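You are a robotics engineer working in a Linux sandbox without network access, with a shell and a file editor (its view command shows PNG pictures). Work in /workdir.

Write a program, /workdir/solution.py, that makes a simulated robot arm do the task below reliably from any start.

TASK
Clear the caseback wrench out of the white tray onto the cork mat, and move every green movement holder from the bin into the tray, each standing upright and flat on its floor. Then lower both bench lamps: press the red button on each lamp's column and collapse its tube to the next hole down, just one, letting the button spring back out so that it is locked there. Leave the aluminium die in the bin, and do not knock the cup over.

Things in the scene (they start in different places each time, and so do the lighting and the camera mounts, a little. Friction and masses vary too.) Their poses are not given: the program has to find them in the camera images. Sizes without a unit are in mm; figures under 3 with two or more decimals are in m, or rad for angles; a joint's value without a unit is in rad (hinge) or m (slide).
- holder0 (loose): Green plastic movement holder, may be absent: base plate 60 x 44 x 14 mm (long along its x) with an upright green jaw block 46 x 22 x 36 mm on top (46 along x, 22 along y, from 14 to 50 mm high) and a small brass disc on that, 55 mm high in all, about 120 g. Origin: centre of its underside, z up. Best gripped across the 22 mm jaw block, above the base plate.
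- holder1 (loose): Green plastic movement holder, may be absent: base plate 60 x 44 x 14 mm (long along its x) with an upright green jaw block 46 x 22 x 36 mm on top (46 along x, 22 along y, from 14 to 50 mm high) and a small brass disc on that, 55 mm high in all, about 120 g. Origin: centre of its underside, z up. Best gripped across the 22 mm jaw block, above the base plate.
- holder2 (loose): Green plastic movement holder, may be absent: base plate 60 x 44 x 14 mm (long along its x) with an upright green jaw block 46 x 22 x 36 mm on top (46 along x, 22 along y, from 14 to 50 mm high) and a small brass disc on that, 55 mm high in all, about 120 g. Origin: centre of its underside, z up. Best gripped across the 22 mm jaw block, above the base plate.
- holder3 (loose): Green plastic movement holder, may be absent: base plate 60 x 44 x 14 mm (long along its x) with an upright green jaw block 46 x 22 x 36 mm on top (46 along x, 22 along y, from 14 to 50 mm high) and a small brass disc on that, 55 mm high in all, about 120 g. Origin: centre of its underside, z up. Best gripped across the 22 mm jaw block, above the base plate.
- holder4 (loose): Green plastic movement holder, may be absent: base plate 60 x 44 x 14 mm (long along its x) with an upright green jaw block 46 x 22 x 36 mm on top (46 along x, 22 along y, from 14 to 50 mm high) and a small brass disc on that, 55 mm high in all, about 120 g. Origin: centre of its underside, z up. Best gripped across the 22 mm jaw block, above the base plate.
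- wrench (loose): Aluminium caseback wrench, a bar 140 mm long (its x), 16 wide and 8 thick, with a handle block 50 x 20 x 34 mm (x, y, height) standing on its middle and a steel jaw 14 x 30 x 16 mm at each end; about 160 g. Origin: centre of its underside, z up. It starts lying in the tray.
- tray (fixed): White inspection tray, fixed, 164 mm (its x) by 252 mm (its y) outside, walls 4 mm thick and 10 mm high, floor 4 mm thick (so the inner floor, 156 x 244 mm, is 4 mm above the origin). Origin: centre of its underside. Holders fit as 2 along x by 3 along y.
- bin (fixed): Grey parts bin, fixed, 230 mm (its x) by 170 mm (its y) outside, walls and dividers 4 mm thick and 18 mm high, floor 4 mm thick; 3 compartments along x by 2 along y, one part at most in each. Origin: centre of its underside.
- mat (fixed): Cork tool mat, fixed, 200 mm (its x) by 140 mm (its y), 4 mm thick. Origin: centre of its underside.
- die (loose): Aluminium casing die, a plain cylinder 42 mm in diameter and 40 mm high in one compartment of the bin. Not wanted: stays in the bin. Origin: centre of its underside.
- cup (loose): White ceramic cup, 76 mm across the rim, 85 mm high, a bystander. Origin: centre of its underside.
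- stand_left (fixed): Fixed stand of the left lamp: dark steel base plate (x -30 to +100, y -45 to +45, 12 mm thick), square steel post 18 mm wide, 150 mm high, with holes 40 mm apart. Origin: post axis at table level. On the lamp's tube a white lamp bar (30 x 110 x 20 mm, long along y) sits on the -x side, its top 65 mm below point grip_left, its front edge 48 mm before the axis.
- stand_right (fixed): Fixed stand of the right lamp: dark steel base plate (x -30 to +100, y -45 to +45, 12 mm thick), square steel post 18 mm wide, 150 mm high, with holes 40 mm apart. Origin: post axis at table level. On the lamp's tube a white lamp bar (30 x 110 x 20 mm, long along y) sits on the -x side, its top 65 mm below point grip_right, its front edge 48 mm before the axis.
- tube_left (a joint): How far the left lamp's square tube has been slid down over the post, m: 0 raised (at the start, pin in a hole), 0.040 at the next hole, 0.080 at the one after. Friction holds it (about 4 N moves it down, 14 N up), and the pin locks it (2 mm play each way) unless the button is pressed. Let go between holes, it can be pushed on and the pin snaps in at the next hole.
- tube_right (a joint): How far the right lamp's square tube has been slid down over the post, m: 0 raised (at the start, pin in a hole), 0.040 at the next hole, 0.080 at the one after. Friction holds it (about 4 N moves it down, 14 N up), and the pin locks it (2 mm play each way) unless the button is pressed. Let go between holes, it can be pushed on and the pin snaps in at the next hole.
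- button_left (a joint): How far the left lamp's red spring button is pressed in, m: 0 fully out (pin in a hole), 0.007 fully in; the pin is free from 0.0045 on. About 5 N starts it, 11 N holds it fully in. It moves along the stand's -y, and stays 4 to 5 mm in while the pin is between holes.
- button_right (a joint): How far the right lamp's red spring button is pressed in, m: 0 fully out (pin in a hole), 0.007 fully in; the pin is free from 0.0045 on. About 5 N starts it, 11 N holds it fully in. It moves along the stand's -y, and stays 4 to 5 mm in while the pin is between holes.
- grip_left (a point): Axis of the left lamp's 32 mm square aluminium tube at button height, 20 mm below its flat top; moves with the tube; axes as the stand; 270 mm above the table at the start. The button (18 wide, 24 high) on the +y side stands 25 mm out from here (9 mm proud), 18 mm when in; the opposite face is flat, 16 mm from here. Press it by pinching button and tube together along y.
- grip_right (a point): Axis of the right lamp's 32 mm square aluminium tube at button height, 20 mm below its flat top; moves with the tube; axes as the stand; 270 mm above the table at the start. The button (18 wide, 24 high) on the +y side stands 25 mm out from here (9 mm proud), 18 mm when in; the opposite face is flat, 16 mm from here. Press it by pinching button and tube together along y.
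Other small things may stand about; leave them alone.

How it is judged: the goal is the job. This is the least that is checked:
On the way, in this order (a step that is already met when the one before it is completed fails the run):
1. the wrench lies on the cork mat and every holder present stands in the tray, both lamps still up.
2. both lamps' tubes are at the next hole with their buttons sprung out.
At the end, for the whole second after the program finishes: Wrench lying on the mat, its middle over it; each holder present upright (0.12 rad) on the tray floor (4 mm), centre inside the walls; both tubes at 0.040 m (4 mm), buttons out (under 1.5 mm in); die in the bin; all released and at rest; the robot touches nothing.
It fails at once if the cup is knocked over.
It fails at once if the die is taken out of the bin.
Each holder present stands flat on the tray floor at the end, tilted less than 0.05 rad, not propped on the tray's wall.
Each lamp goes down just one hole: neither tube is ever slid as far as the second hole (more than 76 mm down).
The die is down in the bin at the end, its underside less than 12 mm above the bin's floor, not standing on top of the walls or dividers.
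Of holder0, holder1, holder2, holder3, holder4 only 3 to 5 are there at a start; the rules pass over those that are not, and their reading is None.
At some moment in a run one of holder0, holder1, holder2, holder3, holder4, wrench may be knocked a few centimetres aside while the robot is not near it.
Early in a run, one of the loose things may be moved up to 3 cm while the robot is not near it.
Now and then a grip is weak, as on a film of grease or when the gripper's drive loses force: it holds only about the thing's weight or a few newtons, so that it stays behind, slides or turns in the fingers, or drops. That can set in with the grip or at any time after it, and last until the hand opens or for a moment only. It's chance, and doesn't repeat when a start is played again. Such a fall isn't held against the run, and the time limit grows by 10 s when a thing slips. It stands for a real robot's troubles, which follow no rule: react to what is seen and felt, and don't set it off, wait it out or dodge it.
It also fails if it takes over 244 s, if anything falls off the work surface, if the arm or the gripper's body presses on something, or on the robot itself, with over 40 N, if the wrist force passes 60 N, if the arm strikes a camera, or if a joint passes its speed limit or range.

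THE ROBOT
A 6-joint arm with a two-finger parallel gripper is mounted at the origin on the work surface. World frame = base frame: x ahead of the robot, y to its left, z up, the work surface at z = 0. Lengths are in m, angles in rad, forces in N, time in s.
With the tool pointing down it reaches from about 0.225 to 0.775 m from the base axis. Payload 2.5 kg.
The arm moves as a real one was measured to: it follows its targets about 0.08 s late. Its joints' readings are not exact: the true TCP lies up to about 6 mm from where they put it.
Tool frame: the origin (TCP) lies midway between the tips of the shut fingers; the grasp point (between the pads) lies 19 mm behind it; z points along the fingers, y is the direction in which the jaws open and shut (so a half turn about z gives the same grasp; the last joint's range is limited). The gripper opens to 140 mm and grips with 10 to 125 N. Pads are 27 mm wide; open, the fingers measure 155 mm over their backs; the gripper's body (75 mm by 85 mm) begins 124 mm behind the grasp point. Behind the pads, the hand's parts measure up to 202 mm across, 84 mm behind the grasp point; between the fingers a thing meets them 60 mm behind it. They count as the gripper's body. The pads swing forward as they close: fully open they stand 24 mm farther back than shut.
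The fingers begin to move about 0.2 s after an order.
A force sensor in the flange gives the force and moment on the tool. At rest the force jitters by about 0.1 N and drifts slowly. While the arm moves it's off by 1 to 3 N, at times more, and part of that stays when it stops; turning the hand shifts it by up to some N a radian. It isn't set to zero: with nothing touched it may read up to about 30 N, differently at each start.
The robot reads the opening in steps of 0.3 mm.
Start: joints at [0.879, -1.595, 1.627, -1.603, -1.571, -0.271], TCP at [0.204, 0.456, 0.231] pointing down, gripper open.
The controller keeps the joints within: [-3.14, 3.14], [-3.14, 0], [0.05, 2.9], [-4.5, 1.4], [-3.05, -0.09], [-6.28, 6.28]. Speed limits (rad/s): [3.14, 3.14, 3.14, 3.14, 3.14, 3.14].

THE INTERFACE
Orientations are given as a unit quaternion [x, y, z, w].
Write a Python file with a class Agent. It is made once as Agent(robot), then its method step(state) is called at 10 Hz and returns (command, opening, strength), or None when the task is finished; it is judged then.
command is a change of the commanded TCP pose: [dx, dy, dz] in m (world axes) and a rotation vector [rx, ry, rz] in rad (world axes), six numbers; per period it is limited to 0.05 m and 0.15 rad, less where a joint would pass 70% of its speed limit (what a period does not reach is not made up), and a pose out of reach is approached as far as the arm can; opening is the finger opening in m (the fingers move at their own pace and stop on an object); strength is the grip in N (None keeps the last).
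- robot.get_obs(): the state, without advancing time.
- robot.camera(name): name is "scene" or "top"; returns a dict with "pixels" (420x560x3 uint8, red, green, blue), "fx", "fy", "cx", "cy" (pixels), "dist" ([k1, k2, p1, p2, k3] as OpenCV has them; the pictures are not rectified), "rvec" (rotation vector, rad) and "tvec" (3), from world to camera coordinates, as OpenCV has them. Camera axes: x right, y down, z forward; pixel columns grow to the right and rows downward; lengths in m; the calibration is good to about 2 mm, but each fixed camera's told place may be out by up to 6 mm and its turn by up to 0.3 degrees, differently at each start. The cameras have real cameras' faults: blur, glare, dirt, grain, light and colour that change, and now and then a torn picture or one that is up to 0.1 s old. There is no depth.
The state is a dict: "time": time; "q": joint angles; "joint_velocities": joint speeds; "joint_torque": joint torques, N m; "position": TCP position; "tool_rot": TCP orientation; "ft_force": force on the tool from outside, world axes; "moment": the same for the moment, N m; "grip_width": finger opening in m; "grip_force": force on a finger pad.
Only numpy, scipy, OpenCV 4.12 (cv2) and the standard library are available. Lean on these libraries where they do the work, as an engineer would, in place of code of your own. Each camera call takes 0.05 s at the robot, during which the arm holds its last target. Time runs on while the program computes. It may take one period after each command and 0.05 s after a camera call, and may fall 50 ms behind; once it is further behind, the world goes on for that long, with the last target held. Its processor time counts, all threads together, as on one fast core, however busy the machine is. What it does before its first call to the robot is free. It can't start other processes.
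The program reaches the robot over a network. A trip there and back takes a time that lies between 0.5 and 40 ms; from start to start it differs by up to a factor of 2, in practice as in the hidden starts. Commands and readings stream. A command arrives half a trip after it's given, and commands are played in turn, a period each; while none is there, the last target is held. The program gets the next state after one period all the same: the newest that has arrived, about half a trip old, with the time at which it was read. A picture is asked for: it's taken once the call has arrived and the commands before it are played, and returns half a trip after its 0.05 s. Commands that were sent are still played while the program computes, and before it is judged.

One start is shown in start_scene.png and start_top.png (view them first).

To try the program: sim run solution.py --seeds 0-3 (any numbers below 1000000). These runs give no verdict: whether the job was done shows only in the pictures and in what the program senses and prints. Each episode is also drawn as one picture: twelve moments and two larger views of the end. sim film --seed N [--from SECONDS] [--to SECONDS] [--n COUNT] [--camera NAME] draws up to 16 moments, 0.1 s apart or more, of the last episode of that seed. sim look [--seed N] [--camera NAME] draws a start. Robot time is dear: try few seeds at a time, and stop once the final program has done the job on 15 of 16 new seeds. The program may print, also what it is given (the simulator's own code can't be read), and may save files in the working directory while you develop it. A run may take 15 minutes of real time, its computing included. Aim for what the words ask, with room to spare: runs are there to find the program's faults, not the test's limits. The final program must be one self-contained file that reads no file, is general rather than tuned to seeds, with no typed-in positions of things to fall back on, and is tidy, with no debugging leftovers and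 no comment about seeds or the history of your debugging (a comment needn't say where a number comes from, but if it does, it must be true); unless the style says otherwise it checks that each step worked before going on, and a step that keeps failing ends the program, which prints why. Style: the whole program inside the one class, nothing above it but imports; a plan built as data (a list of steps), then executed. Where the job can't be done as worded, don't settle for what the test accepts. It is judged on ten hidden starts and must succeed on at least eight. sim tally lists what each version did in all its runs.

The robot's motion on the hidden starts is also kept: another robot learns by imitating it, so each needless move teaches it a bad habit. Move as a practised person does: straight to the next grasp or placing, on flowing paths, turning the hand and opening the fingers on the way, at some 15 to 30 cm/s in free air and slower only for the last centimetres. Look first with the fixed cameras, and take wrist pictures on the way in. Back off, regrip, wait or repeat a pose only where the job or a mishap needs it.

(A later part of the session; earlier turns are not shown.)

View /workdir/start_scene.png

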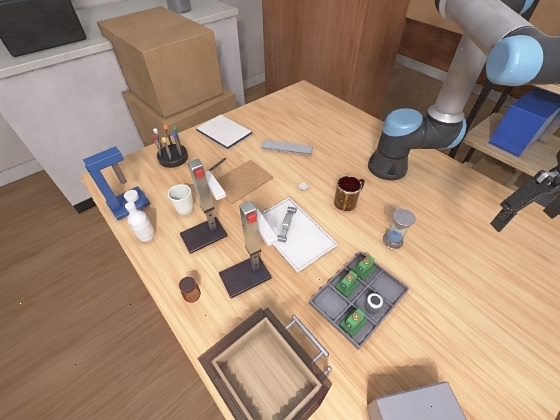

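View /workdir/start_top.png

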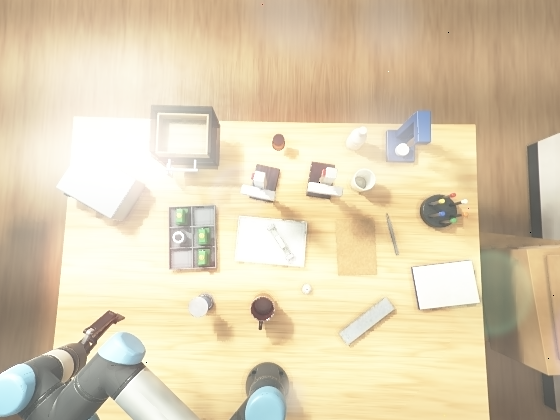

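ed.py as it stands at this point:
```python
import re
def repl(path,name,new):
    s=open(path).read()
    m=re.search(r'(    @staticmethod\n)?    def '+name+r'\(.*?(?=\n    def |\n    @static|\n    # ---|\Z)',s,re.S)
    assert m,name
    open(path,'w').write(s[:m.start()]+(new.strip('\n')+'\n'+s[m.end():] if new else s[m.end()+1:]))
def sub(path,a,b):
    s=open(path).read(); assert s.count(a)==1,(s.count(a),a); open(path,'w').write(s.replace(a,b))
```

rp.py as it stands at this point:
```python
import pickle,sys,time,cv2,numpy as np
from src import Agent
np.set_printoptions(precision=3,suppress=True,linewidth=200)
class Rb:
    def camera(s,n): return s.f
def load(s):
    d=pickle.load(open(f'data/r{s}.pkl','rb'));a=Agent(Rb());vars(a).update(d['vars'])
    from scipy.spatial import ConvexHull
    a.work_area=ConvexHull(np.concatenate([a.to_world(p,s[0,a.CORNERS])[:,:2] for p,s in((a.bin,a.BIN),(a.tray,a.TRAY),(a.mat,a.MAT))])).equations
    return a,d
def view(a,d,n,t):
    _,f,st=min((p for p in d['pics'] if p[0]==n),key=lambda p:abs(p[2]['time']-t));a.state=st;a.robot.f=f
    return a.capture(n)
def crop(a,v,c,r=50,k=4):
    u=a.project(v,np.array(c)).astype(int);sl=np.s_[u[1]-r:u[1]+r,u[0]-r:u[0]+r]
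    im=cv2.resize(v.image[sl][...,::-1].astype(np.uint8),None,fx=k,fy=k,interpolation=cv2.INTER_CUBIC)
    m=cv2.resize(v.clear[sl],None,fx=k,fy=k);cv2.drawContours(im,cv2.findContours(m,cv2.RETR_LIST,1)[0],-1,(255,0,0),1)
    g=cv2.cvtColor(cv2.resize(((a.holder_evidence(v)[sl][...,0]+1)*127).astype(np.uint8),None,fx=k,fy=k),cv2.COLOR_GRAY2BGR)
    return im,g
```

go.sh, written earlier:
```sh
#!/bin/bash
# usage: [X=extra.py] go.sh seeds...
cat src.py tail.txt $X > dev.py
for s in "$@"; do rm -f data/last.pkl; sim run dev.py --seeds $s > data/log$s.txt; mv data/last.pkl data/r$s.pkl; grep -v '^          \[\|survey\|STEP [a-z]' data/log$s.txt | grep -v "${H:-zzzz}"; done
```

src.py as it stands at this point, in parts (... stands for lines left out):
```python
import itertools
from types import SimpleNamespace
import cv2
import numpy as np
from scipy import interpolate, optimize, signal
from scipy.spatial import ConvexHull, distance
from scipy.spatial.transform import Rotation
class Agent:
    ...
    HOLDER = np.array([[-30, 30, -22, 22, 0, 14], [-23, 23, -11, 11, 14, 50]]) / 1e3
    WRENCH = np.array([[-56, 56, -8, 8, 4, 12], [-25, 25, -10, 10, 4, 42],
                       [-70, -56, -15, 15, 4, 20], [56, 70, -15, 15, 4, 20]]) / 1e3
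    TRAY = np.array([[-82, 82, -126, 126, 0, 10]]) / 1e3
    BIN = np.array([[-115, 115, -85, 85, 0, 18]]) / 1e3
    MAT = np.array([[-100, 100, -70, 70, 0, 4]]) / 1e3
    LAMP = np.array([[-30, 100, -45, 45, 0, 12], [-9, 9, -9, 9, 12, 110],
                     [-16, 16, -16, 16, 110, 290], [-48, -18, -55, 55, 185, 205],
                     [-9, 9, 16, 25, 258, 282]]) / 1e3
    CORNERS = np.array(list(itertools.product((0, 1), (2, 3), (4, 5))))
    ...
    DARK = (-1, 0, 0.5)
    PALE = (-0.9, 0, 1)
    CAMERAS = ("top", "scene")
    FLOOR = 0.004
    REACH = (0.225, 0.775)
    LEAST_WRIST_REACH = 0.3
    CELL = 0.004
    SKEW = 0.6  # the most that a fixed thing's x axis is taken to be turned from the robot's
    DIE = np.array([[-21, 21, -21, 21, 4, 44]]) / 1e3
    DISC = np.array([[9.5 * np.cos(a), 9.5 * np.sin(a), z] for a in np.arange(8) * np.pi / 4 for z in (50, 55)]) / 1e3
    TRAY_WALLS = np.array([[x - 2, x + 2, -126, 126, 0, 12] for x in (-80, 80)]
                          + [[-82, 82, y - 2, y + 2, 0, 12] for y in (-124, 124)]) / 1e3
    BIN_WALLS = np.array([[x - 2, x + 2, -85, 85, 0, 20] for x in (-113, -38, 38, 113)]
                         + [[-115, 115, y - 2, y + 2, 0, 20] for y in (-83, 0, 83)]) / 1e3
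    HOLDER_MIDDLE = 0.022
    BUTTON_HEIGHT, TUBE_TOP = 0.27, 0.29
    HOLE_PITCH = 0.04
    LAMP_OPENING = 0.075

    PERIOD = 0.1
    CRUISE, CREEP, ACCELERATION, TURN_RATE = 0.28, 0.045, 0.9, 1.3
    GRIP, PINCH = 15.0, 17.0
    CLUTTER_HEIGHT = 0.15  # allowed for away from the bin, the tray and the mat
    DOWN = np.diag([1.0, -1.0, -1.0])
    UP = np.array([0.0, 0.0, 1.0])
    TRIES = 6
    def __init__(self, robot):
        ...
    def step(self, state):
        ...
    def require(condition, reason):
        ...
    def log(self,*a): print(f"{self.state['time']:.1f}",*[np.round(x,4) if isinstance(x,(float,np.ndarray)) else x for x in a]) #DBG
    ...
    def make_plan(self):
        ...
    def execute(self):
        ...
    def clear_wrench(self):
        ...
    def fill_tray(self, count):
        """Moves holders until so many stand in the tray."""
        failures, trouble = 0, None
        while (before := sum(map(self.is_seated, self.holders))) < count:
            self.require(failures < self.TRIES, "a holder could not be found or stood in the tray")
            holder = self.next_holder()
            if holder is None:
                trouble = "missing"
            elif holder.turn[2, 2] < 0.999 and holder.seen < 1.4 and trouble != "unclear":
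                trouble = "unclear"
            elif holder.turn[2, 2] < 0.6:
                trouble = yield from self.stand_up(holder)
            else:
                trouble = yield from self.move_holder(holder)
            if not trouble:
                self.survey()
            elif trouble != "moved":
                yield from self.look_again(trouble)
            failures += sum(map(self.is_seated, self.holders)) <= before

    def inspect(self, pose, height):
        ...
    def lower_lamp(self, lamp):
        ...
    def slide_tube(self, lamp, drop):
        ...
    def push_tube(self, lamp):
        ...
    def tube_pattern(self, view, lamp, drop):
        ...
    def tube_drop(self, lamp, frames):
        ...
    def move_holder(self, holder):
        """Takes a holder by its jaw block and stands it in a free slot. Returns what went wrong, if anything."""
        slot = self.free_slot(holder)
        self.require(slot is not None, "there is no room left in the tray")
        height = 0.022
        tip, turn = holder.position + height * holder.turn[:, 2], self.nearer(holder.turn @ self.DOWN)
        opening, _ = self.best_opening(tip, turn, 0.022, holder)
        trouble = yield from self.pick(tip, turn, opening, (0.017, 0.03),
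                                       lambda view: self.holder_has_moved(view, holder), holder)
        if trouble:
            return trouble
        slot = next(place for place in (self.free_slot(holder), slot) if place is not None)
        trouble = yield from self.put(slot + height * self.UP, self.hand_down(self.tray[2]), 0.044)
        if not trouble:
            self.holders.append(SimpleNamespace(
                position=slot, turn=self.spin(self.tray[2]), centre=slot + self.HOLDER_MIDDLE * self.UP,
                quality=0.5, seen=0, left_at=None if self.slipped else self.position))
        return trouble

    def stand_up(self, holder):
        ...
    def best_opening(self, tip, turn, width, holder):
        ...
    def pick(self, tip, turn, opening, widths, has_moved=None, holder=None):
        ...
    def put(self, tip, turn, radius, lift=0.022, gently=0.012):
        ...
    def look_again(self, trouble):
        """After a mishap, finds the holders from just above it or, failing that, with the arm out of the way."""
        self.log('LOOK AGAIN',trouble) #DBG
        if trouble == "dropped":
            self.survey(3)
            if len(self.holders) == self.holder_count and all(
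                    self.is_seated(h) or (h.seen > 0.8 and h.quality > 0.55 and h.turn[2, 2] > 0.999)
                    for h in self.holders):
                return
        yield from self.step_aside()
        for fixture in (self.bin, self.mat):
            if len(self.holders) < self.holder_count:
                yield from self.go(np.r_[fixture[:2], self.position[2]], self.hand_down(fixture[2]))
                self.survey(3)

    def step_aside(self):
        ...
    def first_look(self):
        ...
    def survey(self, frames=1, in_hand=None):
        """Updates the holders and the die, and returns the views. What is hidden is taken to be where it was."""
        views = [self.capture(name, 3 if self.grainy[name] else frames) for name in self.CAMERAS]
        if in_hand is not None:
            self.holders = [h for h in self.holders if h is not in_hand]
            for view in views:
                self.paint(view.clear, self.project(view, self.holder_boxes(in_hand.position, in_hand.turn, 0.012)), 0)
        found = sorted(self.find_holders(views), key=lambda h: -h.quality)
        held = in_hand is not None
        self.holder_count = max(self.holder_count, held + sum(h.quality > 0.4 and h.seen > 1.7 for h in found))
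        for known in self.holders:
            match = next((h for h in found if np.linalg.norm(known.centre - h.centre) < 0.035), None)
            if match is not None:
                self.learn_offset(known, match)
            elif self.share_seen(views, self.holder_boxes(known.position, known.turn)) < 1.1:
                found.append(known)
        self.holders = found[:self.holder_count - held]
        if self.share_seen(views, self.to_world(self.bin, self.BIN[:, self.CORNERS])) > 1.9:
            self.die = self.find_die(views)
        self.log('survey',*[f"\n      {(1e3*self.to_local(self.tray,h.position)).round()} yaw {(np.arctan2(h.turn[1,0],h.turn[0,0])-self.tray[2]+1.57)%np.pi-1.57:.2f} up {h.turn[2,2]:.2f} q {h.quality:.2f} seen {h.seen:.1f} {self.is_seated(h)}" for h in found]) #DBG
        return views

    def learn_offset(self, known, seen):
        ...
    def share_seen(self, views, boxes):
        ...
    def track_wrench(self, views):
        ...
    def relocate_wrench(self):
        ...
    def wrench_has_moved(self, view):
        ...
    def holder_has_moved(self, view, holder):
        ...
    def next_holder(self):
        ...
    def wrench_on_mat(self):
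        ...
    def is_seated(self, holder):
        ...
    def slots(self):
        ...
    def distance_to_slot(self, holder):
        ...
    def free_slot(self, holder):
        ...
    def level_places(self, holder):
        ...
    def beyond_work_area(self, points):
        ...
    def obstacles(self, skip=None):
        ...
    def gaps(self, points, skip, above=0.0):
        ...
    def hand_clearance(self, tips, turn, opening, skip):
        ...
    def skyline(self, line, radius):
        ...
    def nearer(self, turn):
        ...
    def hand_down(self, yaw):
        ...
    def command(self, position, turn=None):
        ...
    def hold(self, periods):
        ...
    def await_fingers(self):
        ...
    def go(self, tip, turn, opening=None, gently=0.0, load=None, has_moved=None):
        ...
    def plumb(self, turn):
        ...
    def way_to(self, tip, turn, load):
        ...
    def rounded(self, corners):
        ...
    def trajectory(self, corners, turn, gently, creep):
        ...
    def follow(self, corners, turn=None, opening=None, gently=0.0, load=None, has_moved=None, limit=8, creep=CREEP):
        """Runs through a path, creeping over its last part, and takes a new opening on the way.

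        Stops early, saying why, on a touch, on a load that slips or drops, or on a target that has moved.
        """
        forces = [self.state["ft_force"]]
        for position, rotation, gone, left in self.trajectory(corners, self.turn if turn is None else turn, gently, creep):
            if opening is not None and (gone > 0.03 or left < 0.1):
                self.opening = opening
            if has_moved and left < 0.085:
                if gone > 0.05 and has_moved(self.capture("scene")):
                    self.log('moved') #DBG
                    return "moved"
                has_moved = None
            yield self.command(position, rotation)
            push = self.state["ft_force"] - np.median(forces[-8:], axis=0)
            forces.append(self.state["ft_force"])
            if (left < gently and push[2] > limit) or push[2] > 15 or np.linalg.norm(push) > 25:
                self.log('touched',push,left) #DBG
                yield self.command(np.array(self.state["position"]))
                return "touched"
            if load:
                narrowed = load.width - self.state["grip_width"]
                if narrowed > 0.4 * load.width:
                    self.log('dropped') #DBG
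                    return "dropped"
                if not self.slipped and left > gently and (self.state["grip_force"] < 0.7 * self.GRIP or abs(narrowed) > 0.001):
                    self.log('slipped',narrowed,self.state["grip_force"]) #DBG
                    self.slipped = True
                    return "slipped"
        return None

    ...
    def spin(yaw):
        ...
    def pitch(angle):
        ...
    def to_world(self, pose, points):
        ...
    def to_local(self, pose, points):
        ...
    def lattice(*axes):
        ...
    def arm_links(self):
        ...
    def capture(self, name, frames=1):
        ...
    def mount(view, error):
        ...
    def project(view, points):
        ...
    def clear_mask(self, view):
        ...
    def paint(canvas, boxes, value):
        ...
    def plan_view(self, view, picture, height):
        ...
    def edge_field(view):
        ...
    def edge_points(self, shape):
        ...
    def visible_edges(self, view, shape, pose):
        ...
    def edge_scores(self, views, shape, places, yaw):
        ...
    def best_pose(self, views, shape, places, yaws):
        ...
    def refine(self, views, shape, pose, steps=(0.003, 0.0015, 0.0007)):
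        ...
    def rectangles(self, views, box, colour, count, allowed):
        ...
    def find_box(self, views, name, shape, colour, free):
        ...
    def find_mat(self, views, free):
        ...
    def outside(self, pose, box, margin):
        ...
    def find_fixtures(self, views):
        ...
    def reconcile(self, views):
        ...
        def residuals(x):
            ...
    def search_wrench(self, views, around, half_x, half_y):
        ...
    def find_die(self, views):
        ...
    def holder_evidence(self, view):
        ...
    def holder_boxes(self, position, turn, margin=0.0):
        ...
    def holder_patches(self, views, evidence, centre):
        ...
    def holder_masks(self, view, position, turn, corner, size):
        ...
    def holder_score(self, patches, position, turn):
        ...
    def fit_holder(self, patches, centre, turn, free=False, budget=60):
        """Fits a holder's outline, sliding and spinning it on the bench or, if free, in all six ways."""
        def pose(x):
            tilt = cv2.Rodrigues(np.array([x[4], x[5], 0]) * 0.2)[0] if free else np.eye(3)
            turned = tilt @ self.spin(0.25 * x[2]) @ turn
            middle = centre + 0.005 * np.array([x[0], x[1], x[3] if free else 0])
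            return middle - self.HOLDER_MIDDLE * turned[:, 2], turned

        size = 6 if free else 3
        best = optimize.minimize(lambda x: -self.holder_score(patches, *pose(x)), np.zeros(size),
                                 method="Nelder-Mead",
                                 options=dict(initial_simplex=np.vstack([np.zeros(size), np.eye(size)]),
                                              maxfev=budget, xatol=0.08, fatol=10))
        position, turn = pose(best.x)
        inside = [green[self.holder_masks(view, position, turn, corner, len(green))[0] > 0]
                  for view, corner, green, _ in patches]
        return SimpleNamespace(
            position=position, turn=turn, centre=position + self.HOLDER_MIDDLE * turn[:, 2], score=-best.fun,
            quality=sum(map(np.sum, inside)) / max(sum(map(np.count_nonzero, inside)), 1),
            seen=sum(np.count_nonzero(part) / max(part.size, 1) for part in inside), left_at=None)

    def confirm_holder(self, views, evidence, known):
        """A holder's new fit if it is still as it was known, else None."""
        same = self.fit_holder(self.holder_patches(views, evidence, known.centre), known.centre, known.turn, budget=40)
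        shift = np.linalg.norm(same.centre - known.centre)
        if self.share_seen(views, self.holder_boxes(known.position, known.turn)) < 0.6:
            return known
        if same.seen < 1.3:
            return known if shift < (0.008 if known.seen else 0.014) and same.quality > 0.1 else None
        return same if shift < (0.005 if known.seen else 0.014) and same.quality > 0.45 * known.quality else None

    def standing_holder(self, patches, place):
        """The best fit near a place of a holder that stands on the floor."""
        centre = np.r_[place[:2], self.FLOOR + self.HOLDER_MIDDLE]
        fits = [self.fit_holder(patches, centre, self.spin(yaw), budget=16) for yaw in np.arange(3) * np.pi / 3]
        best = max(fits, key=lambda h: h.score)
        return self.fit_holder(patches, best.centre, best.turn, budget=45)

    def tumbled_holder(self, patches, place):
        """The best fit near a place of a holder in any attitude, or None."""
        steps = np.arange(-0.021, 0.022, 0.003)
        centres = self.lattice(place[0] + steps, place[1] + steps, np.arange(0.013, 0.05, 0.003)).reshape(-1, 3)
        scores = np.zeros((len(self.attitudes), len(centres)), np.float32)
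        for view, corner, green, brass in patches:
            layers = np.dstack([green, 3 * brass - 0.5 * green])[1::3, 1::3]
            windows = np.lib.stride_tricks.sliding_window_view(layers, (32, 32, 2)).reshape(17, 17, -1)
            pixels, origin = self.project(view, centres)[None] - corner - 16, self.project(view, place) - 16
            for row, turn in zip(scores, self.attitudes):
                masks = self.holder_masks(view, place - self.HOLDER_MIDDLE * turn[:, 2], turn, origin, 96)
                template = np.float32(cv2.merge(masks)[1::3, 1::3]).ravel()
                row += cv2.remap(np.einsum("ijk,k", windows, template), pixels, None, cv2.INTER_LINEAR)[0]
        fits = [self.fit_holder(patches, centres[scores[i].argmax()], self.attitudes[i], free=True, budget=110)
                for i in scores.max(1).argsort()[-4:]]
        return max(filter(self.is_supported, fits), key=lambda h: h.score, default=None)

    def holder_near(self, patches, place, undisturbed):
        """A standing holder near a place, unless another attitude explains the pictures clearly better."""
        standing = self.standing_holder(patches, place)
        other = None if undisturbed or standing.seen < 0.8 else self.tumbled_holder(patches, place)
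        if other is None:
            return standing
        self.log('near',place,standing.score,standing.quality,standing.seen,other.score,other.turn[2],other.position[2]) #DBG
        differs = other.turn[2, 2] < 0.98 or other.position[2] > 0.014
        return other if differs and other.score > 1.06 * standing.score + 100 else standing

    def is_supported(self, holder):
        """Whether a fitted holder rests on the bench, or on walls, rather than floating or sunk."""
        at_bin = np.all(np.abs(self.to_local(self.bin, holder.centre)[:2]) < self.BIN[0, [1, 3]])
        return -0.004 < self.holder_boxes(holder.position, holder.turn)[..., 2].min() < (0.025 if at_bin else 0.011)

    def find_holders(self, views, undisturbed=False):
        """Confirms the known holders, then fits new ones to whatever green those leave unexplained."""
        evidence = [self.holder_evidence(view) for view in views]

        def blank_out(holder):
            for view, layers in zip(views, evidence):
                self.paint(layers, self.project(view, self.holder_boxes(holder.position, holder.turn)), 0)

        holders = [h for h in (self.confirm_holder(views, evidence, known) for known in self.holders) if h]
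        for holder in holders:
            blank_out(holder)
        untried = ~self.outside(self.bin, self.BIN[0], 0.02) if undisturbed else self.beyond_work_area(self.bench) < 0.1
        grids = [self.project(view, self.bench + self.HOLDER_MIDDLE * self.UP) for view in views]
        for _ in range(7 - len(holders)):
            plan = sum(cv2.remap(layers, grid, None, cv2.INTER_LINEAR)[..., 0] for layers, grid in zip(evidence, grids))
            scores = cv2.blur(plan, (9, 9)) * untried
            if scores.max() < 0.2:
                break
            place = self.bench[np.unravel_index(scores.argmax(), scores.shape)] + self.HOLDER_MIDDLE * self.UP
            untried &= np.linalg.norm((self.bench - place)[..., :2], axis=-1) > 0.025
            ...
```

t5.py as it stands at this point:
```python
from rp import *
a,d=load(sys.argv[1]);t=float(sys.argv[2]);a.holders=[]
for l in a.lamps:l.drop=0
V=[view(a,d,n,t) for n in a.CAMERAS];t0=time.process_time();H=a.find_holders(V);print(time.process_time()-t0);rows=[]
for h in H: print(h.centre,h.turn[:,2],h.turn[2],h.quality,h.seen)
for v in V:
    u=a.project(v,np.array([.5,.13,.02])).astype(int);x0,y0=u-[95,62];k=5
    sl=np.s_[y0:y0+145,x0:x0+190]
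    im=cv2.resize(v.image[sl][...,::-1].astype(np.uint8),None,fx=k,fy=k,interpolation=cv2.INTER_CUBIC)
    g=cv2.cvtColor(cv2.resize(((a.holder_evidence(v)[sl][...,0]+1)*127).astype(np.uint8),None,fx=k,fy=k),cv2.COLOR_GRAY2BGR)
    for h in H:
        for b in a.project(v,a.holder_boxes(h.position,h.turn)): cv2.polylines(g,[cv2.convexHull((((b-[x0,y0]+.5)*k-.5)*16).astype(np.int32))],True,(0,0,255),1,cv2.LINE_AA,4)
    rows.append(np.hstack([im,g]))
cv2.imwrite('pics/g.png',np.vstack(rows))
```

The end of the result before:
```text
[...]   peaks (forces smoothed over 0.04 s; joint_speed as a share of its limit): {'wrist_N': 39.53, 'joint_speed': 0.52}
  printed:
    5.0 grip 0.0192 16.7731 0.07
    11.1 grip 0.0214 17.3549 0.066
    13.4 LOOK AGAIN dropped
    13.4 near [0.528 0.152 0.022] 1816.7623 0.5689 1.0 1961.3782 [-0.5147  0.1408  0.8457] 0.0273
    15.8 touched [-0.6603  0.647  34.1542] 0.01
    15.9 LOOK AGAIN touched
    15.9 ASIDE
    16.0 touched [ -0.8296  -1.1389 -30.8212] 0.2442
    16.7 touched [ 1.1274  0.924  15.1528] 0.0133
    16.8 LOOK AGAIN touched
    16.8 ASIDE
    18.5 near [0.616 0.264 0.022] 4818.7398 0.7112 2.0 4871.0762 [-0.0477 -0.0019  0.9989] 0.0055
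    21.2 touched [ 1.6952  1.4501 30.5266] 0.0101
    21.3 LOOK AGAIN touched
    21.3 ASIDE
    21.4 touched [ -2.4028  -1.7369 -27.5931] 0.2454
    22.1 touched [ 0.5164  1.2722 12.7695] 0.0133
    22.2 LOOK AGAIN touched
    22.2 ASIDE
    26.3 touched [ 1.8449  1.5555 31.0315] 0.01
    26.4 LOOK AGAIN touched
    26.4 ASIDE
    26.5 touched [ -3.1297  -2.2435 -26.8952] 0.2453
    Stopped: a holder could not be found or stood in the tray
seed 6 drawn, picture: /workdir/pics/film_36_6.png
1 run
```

```bash
cd /workdir; cp data/r4.pkl data/rlie4.pkl; cp data/r6.pkl data/rlie6.pkl; cat > e10.py <<'E'
from ed import *
P='src.py'
s=open(P).read(); i=s.index('        inside = [green[self.holder_masks'); j=s.index('left_at=None)\n',i)+len('left_at=None)\n')
open(P,'w').write(s[:i]+'''        bodies, discs = [], []
        for view, corner, green, brass in patches:
            body, disc = self.holder_masks(view, position, turn, corner, len(green))
            bodies.append(green[body > 0])
            discs += list(brass[(disc > 0) & (green != 0)])
        return SimpleNamespace(
            position=position, turn=turn, centre=position + self.HOLDER_MIDDLE * turn[:, 2], score=-best.fun,
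            quality=sum(map(np.sum, bodies)) / max(sum(map(np.count_nonzero, bodies)), 1),
            brass=sum(discs) / max(len(discs), 100),
            seen=sum(np.count_nonzero(body) / max(body.size, 1) for body in bodies), left_at=None)
'''+s[j:])
sub(P,"quality=0.5, seen=0,","quality=0.5, brass=0.4, seen=0,")
sub(P,"q {h.quality:.2f}","q {h.quality:.2f} br {h.brass:.2f}")
sub(P,'''                yield self.command(np.array(self.state["position"]))
''','''                yield self.command(self.state["position"] + 0.001 * push / np.linalg.norm(push))
                yield from self.hold(1)
''')
E
python3 e10.py; cat > t6.py <<'E'
from rp import *
for s,ts in (('lie4',(13.1,15,36)),('lie6',(13.4,18.5)),('mess',(99,)),(0,(0,16.5,22.1,49,53)),(1,(0,24,61)),(2,(0,16,35)),(5,(0,31,49)),(11,(0,16,35))):
  a,d=load(s)
  for t in ts:
    for l in a.lamps:l.drop=0.04*(t>34 and s not in('mess','lie4'))
    a.holders=[];a.tumbled_holder=lambda *x:None
    V=[view(a,d,n,t) for n in a.CAMERAS];print(s,t,*[f"({h.quality:.2f} b{h.brass:.2f} s{h.seen:.1f})" for h in a.find_holders(V)])
E
python3 t6.py; python3 t5.py lie4 15; python3 t5.py lie6 18.5
```

View /workdir/pics/g.png

```text
lie4 13.1 (0.70 b0.49 s2.0) (0.60 b0.58 s1.9) (0.58 b0.03 s1.0) (0.45 b0.35 s1.0)
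lie4 15 (0.49 b0.00 s2.0) (0.74 b0.49 s2.0) (0.54 b0.40 s2.0) (0.60 b0.54 s1.9)
lie4 36 (0.47 b0.00 s2.0) (0.74 b0.49 s2.0) (0.55 b0.38 s2.0) (0.61 b0.54 s2.0)
lie6 13.4 (0.73 b0.45 s2.0) (0.70 b0.52 s1.8) (0.74 b0.59 s1.3) (0.57 b0.03 s1.0)
lie6 18.5 (0.51 b0.02 s2.0) (0.72 b0.45 s2.0) (0.70 b0.54 s2.0) (0.72 b0.51 s2.0)
mess 99 (0.77 b0.00 s2.0) (0.47 b0.05 s2.0) (0.43 b0.39 s2.0)
0 0 (0.71 b0.66 s2.0) (0.76 b0.57 s2.0) (0.73 b0.56 s2.0) (0.58 b0.61 s2.0)
0 16.5 (0.48 b0.29 s2.0) (0.37 b0.85 s0.9) (0.41 b0.68 s0.8)
0 22.1 (0.44 b0.59 s2.0) (0.38 b0.27 s2.0) (0.31 b0.33 s2.0) (0.22 b0.80 s0.9)
0 49 (0.53 b0.61 s1.9) (0.38 b0.39 s1.7) (0.12 b0.32 s2.0)
0 53 (0.58 b0.33 s2.0) (0.54 b0.41 s2.0) (0.54 b0.63 s2.0) (0.51 b0.42 s2.0)
1 0 (0.74 b0.54 s2.0) (0.75 b0.59 s2.0) (0.75 b0.53 s1.9) (0.70 b0.55 s2.0)
1 24 (0.72 b0.58 s2.0) (0.67 b0.37 s1.8) (0.72 b0.47 s1.1)
1 61 (0.70 b0.35 s2.0) (0.67 b0.36 s2.0) (0.68 b0.46 s2.0) (0.65 b0.45 s2.0)
2 0 (0.69 b0.50 s2.0) (0.64 b0.53 s2.0) (0.71 b0.54 s2.0)
2 16 (0.70 b0.46 s2.0) (0.64 b0.39 s0.8) (0.64 b0.51 s1.0)
2 35 (0.65 b0.47 s2.0) (0.69 b0.75 s2.0) (0.64 b0.75 s2.0)
5 0 (0.72 b0.48 s2.0) (0.73 b0.44 s2.0) (0.66 b0.40 s1.9) (0.71 b0.52 s2.0) (0.71 b0.44 s2.0)
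5 31 (0.63 b0.26 s2.0) (0.71 b0.20 s2.0) (0.72 b0.42 s1.6) (0.76 b0.70 s0.9)
5 49 (0.68 b0.30 s2.0) (0.64 b0.36 s2.0) (0.72 b0.27 s2.0) (0.60 b0.40 s1.9) (0.62 b0.54 s2.0)
11 0 (0.68 b0.38 s2.0) (0.73 b0.44 s2.0) (0.64 b0.35 s2.0)
11 16 (0.69 b0.15 s2.0) (0.73 b0.61 s1.0) (0.45 b0.37 s2.0)
11 35 (0.70 b0.15 s2.0) (0.72 b0.23 s2.0) (0.68 b0.19 s2.0)
14.7 near [0.448 0.32  0.022] 4639.4357 0.7359 2.0 4658.4063 [ 0.019 -0.022  1.   ] 0.0035
14.7 near [0.428 0.244 0.022] 3222.2559 0.542 2.0 3287.2258 [-0.05  -0.031  0.998] 0.0079
14.7 near [0.516 0.32  0.022] 4113.4946 0.6016 1.9435 4182.8306 [-0.061 -0.026  0.998] 0.0049
1.6156924320000001
[0.484 0.131 0.026] [0. 0. 1.] [0. 0. 1.] 0.4859844675938746 2.0
[0.435 0.324 0.026] [0. 0. 1.] [0. 0. 1.] 0.7358744494285286 2.0
[0.426 0.245 0.026] [0. 0. 1.] [0. 0. 1.] 0.5420447327542053 2.0
[0.509 0.324 0.026] [0. 0. 1.] [0. 0. 1.] 0.6015736394961977 1.94353683003726
18.5 near [0.464 0.332 0.022] 4624.4289 0.7174 2.0 4634.8817 [-0.007 -0.001  1.   ] 0.0029
18.5 near [0.616 0.26  0.022] 4799.08 0.7047 2.0 4836.5371 [-0.04  -0.015  0.999] 0.0062
18.5 near [0.54  0.328 0.022] 4884.5 0.7239 1.9782 4966.1011 [-0.076 -0.019  0.997] 0.0047
1.555592815
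[0.527 0.144 0.026] [0. 0. 1.] [0. 0. 1.] 0.5113959983783496 2.0
[0.456 0.336 0.026] [0. 0. 1.] [0. 0. 1.] 0.7174238992366596 2.0
[0.604 0.264 0.026] [0. 0. 1.] [0. 0. 1.] 0.7046728515625 2.0
[0.531 0.33  0.026] [0. 0. 1.] [0. 0. 1.] 0.7239184282227477 1.9781956936494958
```

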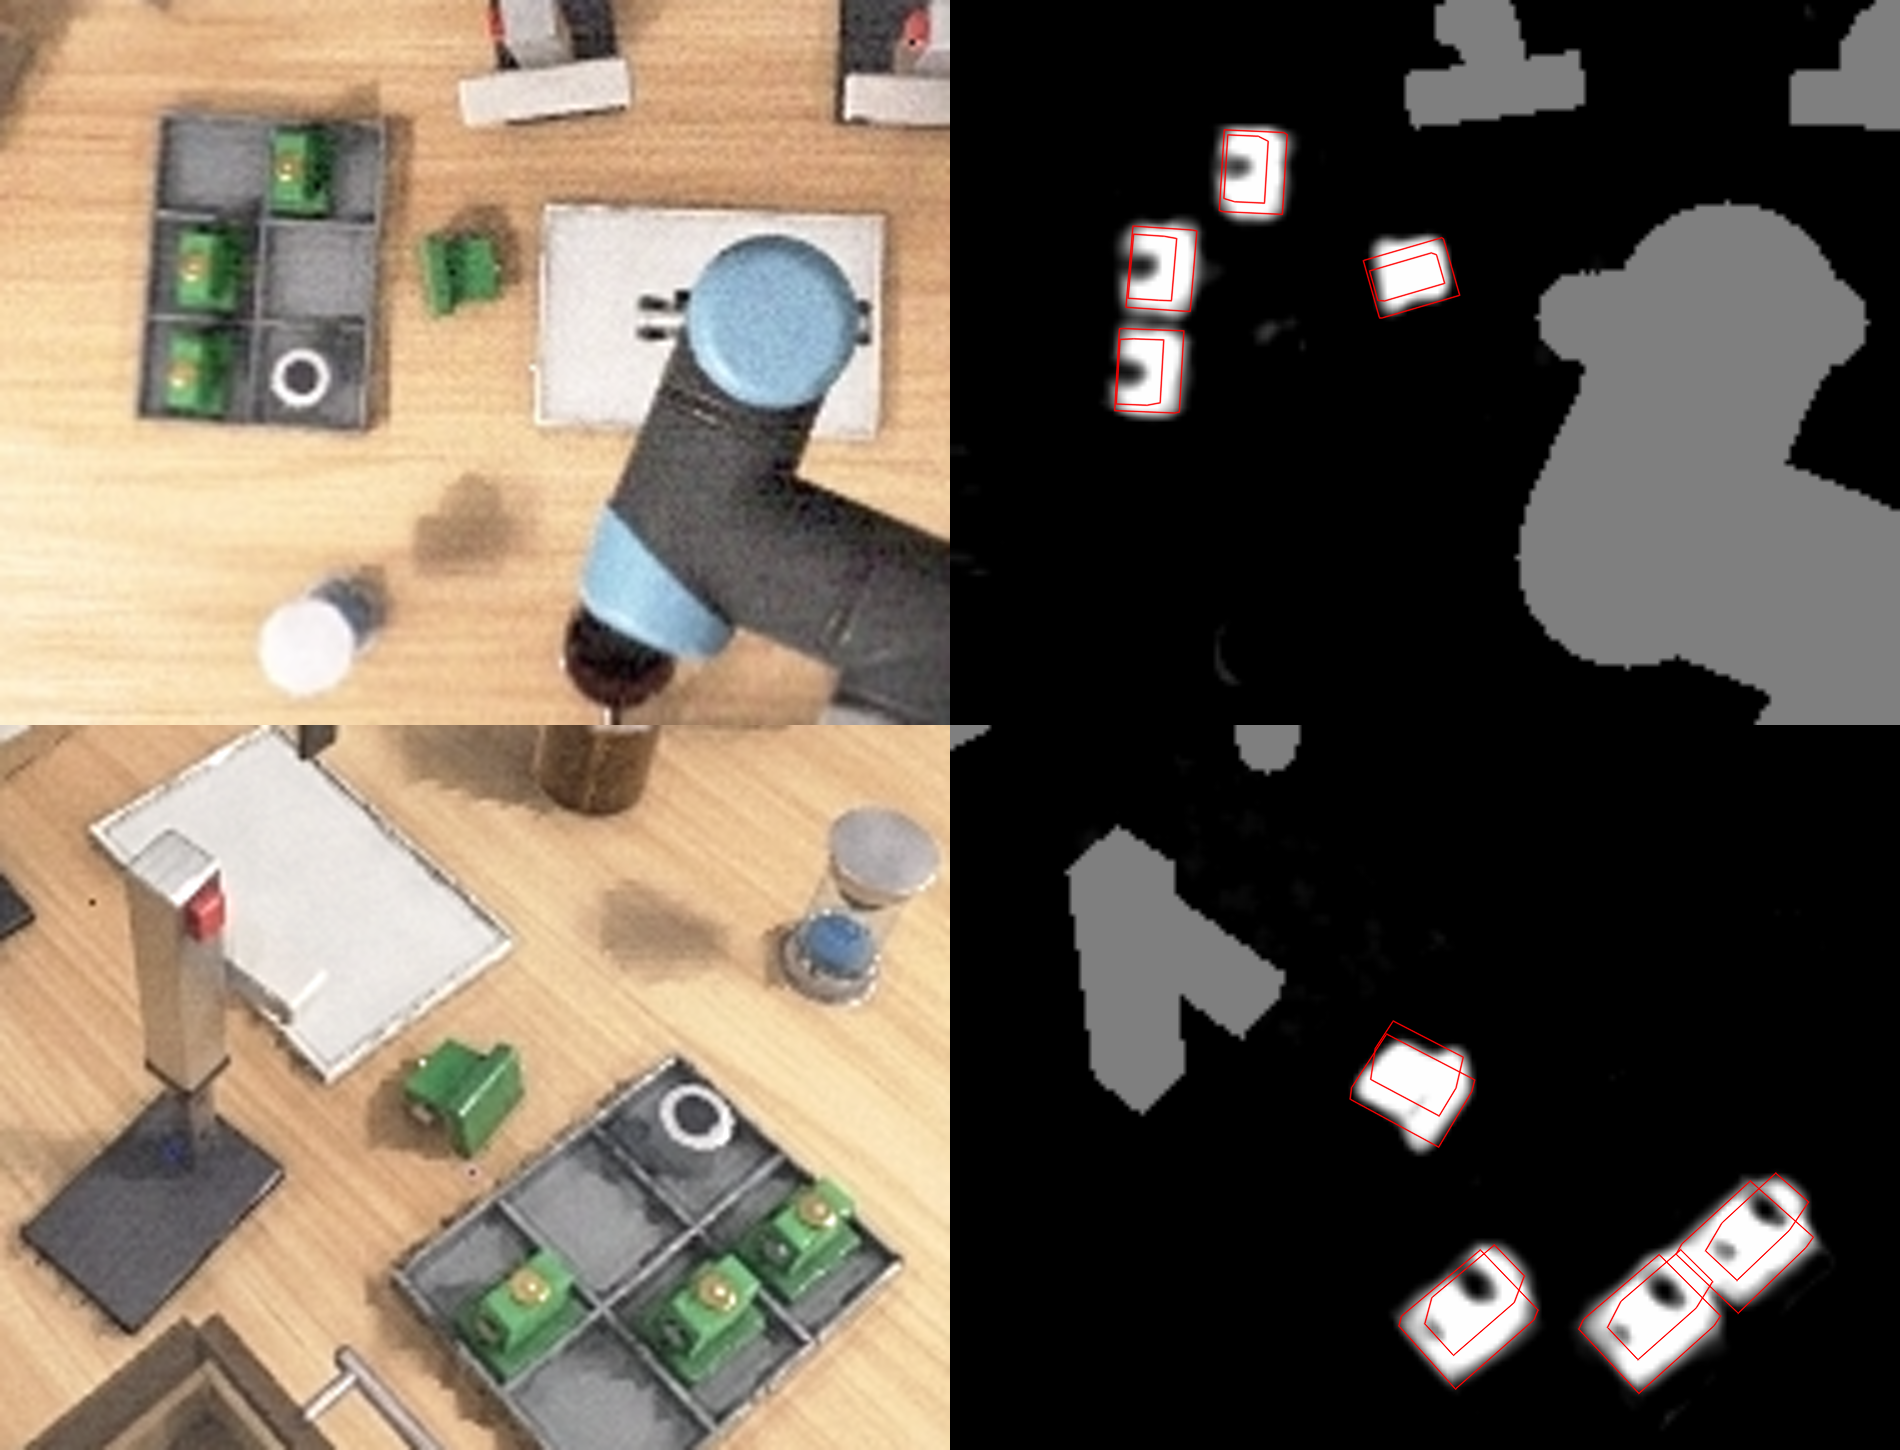

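```bash
cd /workdir; cat > e11.py <<'E'
from ed import *
P='src.py'
s=open(P).read(); i=s.index('        fits = [self.fit_holder(patches, centres[scores[i]'); j=s.index('    def holder_near')
open(P,'w').write(s[:i]+'''        depths = (self.HOLDER[:, self.CORNERS].reshape(-1, 3) - self.HOLDER_MIDDLE * self.UP) @ self.attitudes[:, 2].T
        lowest = centres[:, 2] + depths.min(0)[:, None]
        scores[(lowest < -0.002) | (lowest > self.highest_support(place) + 0.002)] = -np.inf
        fits = [self.fit_holder(patches, centres[scores[i].argmax()], self.attitudes[i], free=True, budget=70)
                for i in scores.max(1).argsort()[-8:]]
        for h in fits: self.log('   ',h.score,self.holder_edge_score(patches,h),h.turn[:,2],h.turn[2],h.centre) if hasattr(self,'verbose') else 0 #DBG
        best = max(fits, key=lambda h: h.score + 3000 * self.holder_edge_score(patches, h))
        return self.fit_holder(patches, best.centre, best.turn, free=True, budget=90)

    def holder_edge_score(self, patches, holder):
        """How well a holder's edges match the pictures, found by moving the cameras into its frame."""
        views = [SimpleNamespace(edges=self.edge_field(view), clear=view.clear, matrix=view.matrix @ holder.turn,
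                                 eye=(view.eye - holder.position) @ holder.turn) for view, *_ in patches]
        return self.edge_scores(views, self.HOLDER, np.zeros((1, 2)), 0)[0]

'''+s[j:])
repl(P,'is_supported','''
    def highest_support(self, place):
        """How high the lowest corner of a holder can rest at a place."""
        at_bin = np.all(np.abs(self.to_local(self.bin, place)[:2]) < self.BIN[0, [1, 3]] + 0.01)
        return 0.022 if at_bin else 0.007
''')
sub(P,'''            return middle - self.HOLDER_MIDDLE * turned[:, 2], turned
''','''            position = middle - self.HOLDER_MIDDLE * turned[:, 2]
            if free:
                lowest = self.holder_boxes(position, turned)[..., 2].min()
                position[2] += min(max(lowest, 0), support) - lowest
            return position, turned
''')
sub(P,"        size = 6 if free else 3\n","        size, support = 6 if free else 3, self.highest_support(centre)\n")
repl(P,'holder_near','''
    def holder_near(self, patches, place, undisturbed):
        """A standing holder near a place, unless another attitude explains the pictures clearly better."""
        standing = self.standing_holder(patches, place)
        if undisturbed or standing.seen < 1.2 or (standing.quality > 0.6 and standing.brass > 0.3):
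            return standing
        other = self.tumbled_holder(patches, place)
        self.log('near',place,standing.score,standing.quality,standing.seen,other.score,other.turn[2],other.position[2]) #DBG
        differs = other.turn[2, 2] < 0.98 or other.position[2] > 0.014
        margin = 0.06 * abs(standing.score) + 100 if standing.brass > self.LEAST_BRASS else -100
        return other if differs and other.score > standing.score + margin else standing
''')
sub(P,"    HOLDER_MIDDLE = 0.022\n","    HOLDER_MIDDLE = 0.022\n    LEAST_BRASS = 0.08  # with less brass in view where its disc should be, a holder may not be upright\n")
repl(P,'confirm_holder','''
    def confirm_holder(self, views, evidence, known):
        """A known holder if it is hidden, its new fit if it still stands where it stood, else None."""
        if self.share_seen(views, self.holder_boxes(known.position, known.turn)) < 0.6:
            return known
        same = self.fit_holder(self.holder_patches(views, evidence, known.centre), known.centre, known.turn, budget=40)
        shift = np.linalg.norm(same.centre - known.centre)
        if same.seen < 1.3:
            return known if shift < (0.008 if known.seen else 0.014) and same.quality > 0.1 else None
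        upright = known.position[2] < 0.005 and known.turn[2, 2] > 0.999 and same.brass > self.LEAST_BRASS
        in_place = shift < (0.005 if known.seen else 0.014) and same.quality > 0.45 * known.quality
        return same if upright and in_place else None
''')
sub(P,"elif holder.turn[2, 2] < 0.999 and holder.seen < 1.4 and","elif holder.seen < 1.2 and holder.brass < 0.2 and")
sub(P,'''            if len(self.holders) == self.holder_count and all(
                    self.is_seated(h) or (h.seen > 0.8 and h.quality > 0.55 and h.turn[2, 2] > 0.999)
                    for h in self.holders):''','''            if len(self.holders) == self.holder_count and all(h.seen > 1.3 or h.brass > 0.3 for h in self.holders):''')
E
python3 e11.py; sed -i 's/;a.holders=\[\]$/;a.holders=[];a.verbose=1/' t5.py; python3 t5.py mess 99 | tail -6;  for a in "lie4 15" "lie4 36" "lie6 18.5"; do python3 t5.py $a | awk 'NR<10 || /^\[/'; done
```

```text
2.834872989
[ 0.467 -0.     0.029] [-0.004 -0.258  0.966] [-0.258  0.011  0.966] 0.7934131932520604 2.0
[0.444 0.264 0.031] [-0.043 -0.46   0.887] [0.038 0.461 0.887] 0.5825374827665442 2.0
[0.576 0.198 0.04 ] [0.047 0.06  0.997] [-0.042 -0.064  0.997] 0.501238033803796 2.0
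[0.611 0.312 0.034] [ 0.989  0.002 -0.146] [-0.985 -0.094 -0.146] 0.4306101818672688 2.0
[0.466 0.045 0.033] [-0.043  0.457  0.888] [-0.004  0.459  0.888] 0.4236650898358373 1.3490179389129842
14.7     2614.5294 0.0643 [ 0.981 -0.149 -0.121] [ 0.09   0.989 -0.121] [0.488 0.133 0.024]
14.7     2521.949 0.0686 [-0.932  0.341  0.121] [-0.033  0.992  0.121] [0.488 0.135 0.025]
14.7     2801.5552 0.2177 [-0.228 -0.964 -0.139] [-0.059  0.989 -0.139] [0.489 0.135 0.022]
14.7     2798.6623 0.1845 [-0.206 -0.971 -0.124] [ 0.005  0.992 -0.124] [0.489 0.133 0.021]
14.7     2640.5576 0.0834 [ 0.982 -0.165 -0.097] [ 0.03   0.995 -0.097] [0.487 0.134 0.022]
14.7     2810.6038 0.2891 [-0.232 -0.962 -0.144] [-0.013  0.989 -0.144] [0.489 0.135 0.021]
14.7     2652.0307 -0.0224 [ 0.985 -0.174 -0.007] [ 0.034  0.999 -0.007] [0.488 0.133 0.023]
14.7     2823.0194 0.2649 [-0.223 -0.966 -0.134] [-0.01   0.991 -0.134] [0.488 0.134 0.021]
14.7 near [0.488 0.132 0.022] 2074.9225 0.486 2.0 2814.6104 [-0.005  0.991 -0.135] 0.0238
[0.489 0.135 0.021] [-0.226 -0.965 -0.135] [-0.005  0.991 -0.135] 0.5433610717302123 2.0
[0.435 0.324 0.026] [0. 0. 1.] [0. 0. 1.] 0.7358744494285286 2.0
[0.426 0.245 0.026] [0. 0. 1.] [0. 0. 1.] 0.5420447327542053 2.0
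[0.509 0.324 0.026] [0. 0. 1.] [0. 0. 1.] 0.6015736394961977 1.94353683003726
34.6     2604.9843 0.0665 [ 0.991 -0.135 -0.007] [ 0.056  0.998 -0.007] [0.486 0.126 0.024]
34.6     2668.0951 0.2823 [-0.202 -0.969 -0.142] [-0.035  0.989 -0.142] [0.487 0.127 0.022]
34.6     2430.1861 0.0969 [-0.957  0.276  0.089] [-0.066  0.994  0.089] [0.487 0.127 0.026]
34.6     2682.9694 0.2841 [-0.233 -0.964 -0.126] [ 0.003  0.992 -0.126] [0.486 0.126 0.021]
34.6     2633.5589 0.2258 [-0.219 -0.968 -0.126] [-0.075  0.989 -0.126] [0.487 0.127 0.023]
34.6     2609.4204 0.118 [ 0.983 -0.152 -0.102] [ 0.019  0.995 -0.102] [0.485 0.126 0.022]
34.6     2681.4884 0.3005 [-0.243 -0.961 -0.136] [-0.017  0.991 -0.136] [0.486 0.127 0.021]
34.6     2625.9322 0.0519 [ 0.989 -0.145 -0.009] [ 0.031  1.    -0.009] [0.486 0.126 0.023]
34.6 near [0.484 0.124 0.022] 1987.804 0.472 2.0 2687.3338 [-0.01   0.991 -0.131] 0.0244
[0.486 0.127 0.021] [-0.223 -0.966 -0.131] [-0.01   0.991 -0.131] 0.5232348100418613 2.0
[0.434 0.324 0.026] [0. 0. 1.] [0. 0. 1.] 0.7370418683813589 2.0
[0.426 0.246 0.026] [0. 0. 1.] [0. 0. 1.] 0.5515863271097303 2.0
[0.509 0.324 0.026] [0. 0. 1.] [0. 0. 1.] 0.6094021538682737 1.9515151515151516
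18.5     2626.1741 0.1915 [ 0.09   0.954 -0.287] [-0.951 -0.117 -0.287] [0.533 0.151 0.031]
18.5     2640.0249 0.0712 [ 0.532 -0.833  0.152] [-0.986 -0.071  0.152] [0.536 0.148 0.035]
18.5     2534.794 0.0149 [-0.658  0.573  0.488] [-0.873  0.013  0.488] [0.529 0.153 0.037]
18.5     2681.2331 0.0884 [ 0.944  0.328 -0.036] [ 0.018  0.999 -0.036] [0.532 0.146 0.022]
18.5     2923.1572 0.323 [ 0.252 -0.958 -0.135] [ 0.071  0.988 -0.135] [0.53  0.148 0.023]
18.5     2926.1273 0.4023 [ 0.231 -0.962 -0.144] [ 0.029  0.989 -0.144] [0.53  0.148 0.021]
18.5     2924.8074 0.3891 [ 0.217 -0.965 -0.147] [ 0.04   0.988 -0.147] [0.53  0.147 0.022]
18.5     2715.3949 0.0231 [0.944 0.326 0.061] [0.013 0.998 0.061] [0.532 0.146 0.024]
18.5 near [0.532 0.144 0.022] 2304.2011 0.5114 2.0 2941.7304 [ 0.016  0.99  -0.139] 0.0242
[0.53  0.148 0.021] [ 0.226 -0.964 -0.139] [ 0.016  0.99  -0.139] 0.5486255547574366 2.0
[0.456 0.336 0.026] [0. 0. 1.] [0. 0. 1.] 0.7174238992366596 2.0
[0.604 0.264 0.026] [0. 0. 1.] [0. 0. 1.] 0.7046728515625 2.0
[0.531 0.33  0.026] [0. 0. 1.] [0. 0. 1.] 0.7239184282227477 1.9781956936494958
```

```bash
cd /workdir; cat > e12.py <<'E'
from ed import *
P='src.py'
sub(P,"key=lambda h: h.score + 3000 * self.holder_edge_score(patches, h))","key=lambda h: self.holder_merit(patches, h))")
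sub(P,'''def holder_edge_score(self, patches, holder):
        """How well a holder's edges match the pictures, found by moving the cameras into its frame."""''','''def holder_merit(self, patches, holder):
        """A fit's colour score plus the match of its edges, for which the cameras are moved into its frame."""''')
sub(P,"return self.edge_scores(views, self.HOLDER,","return holder.score + 3000 * self.edge_scores(views, self.HOLDER,")
sub(P,'''        margin = 0.06 * abs(standing.score) + 100 if standing.brass > self.LEAST_BRASS else -100
        return other if differs and other.score > standing.score + margin else standing''','''        gain = self.holder_merit(patches, other) - self.holder_merit(patches, standing)
        return other if differs and gain > (450 if standing.brass > self.LEAST_BRASS else 100) else standing''')
E
python3 e12.py; sed -i '/verbose/d' src.py; H='wrench\|glance' X=xa.py ./go.sh 4 6
```

```text
seed 4: stopped at 37.05 s: the arm or the gripper's body pressed on something with over 40 N (gripper body on holder3_c1) (37.05 s, 2.03 s of it while the program computed)
  peaks (forces smoothed over 0.04 s; joint_speed as a share of its limit): {'wrist_N': 42.02, 'joint_speed': 0.49}
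  printed:
    4.8 grip 0.0195 15.9938 0.07
    11.0 grip 0.0214 16.8007 0.066
    13.2 LOOK AGAIN dropped
    13.2 ASIDE
    14.6 near [0.492 0.128 0.022] 1786.9253 0.4147 2.0 2442.0692 [ 0.0064  0.9918 -0.1279] 0.0241
    14.6 standup 1.699 0.75 0.046 0.066 [0.4924 0.1254 0.0182] [0.5398 0.138  0.0304] [np.float64(-0.5679848551411811), np.float64(-0.614475835009884)]
    19.4 grip 0.0464 15.1784 0.066
    22.6 touched [ 4.5626  2.4326 10.    ] 0.0055
    22.9 LOOK AGAIN stood up
    22.9 ASIDE
    26.3 near [0.544 0.136 0.022] 3021.3533 0.509 2.0 3055.9378 [-0.0055 -0.0668  0.9978] 0.0025
    29.6 grip 0.0214 16.3684 0.066
    31.2 touched [-7.522   5.6561 28.5542] 0.0
    34.8 grip 0.0214 16.9216 0.066
seed 4 drawn, picture: /workdir/pics/film_37_4.png
1 run
seed 6: stopped at 37.87 s: the arm or the gripper's body pressed on something with over 40 N (gripper body on holder4_c1) (37.87 s, 1.75 s of it while the program computed)
  peaks (forces smoothed over 0.04 s; joint_speed as a share of its limit): {'wrist_N': 41.9, 'joint_speed': 0.58}
  printed:
    4.9 grip 0.0192 16.7627 0.07
    10.9 grip 0.0214 16.8365 0.066
    13.2 LOOK AGAIN dropped
    13.2 ASIDE
    14.8 near [0.532 0.14  0.022] 2276.8674 0.5077 2.0 2903.8494 [ 0.0316  0.9901 -0.1364] 0.0247
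    14.8 standup 1.7076 0.75 0.046 0.084 [0.5321 0.1369 0.0182] [0.5319 0.1376 0.0305] [np.float64(-0.5886702405043279), np.float64(-0.6516630300949836)]
    19.7 grip 0.0456 16.4243 0.084
    23.0 touched [ 3.4223  2.7428 10.924 ] 0.0
    23.3 LOOK AGAIN stood up
    23.3 ASIDE
    26.8 near [0.532 0.14  0.022] 2171.591 0.3602 2.0 2211.7632 [-0.0415 -0.0342  0.9986] 0.0039
    30.0 grip 0.0214 17.8592 0.066
    31.7 touched [-8.3016  6.9116 29.9849] 0.0
    35.6 grip 0.0214 17.1967 0.066
seed 6 drawn, picture: /workdir/pics/film_38_6.png
1 run
mv: cannot stat 'data/last.pkl': No such file or directory
mv: cannot stat 'data/last.pkl': No such file or directory
```

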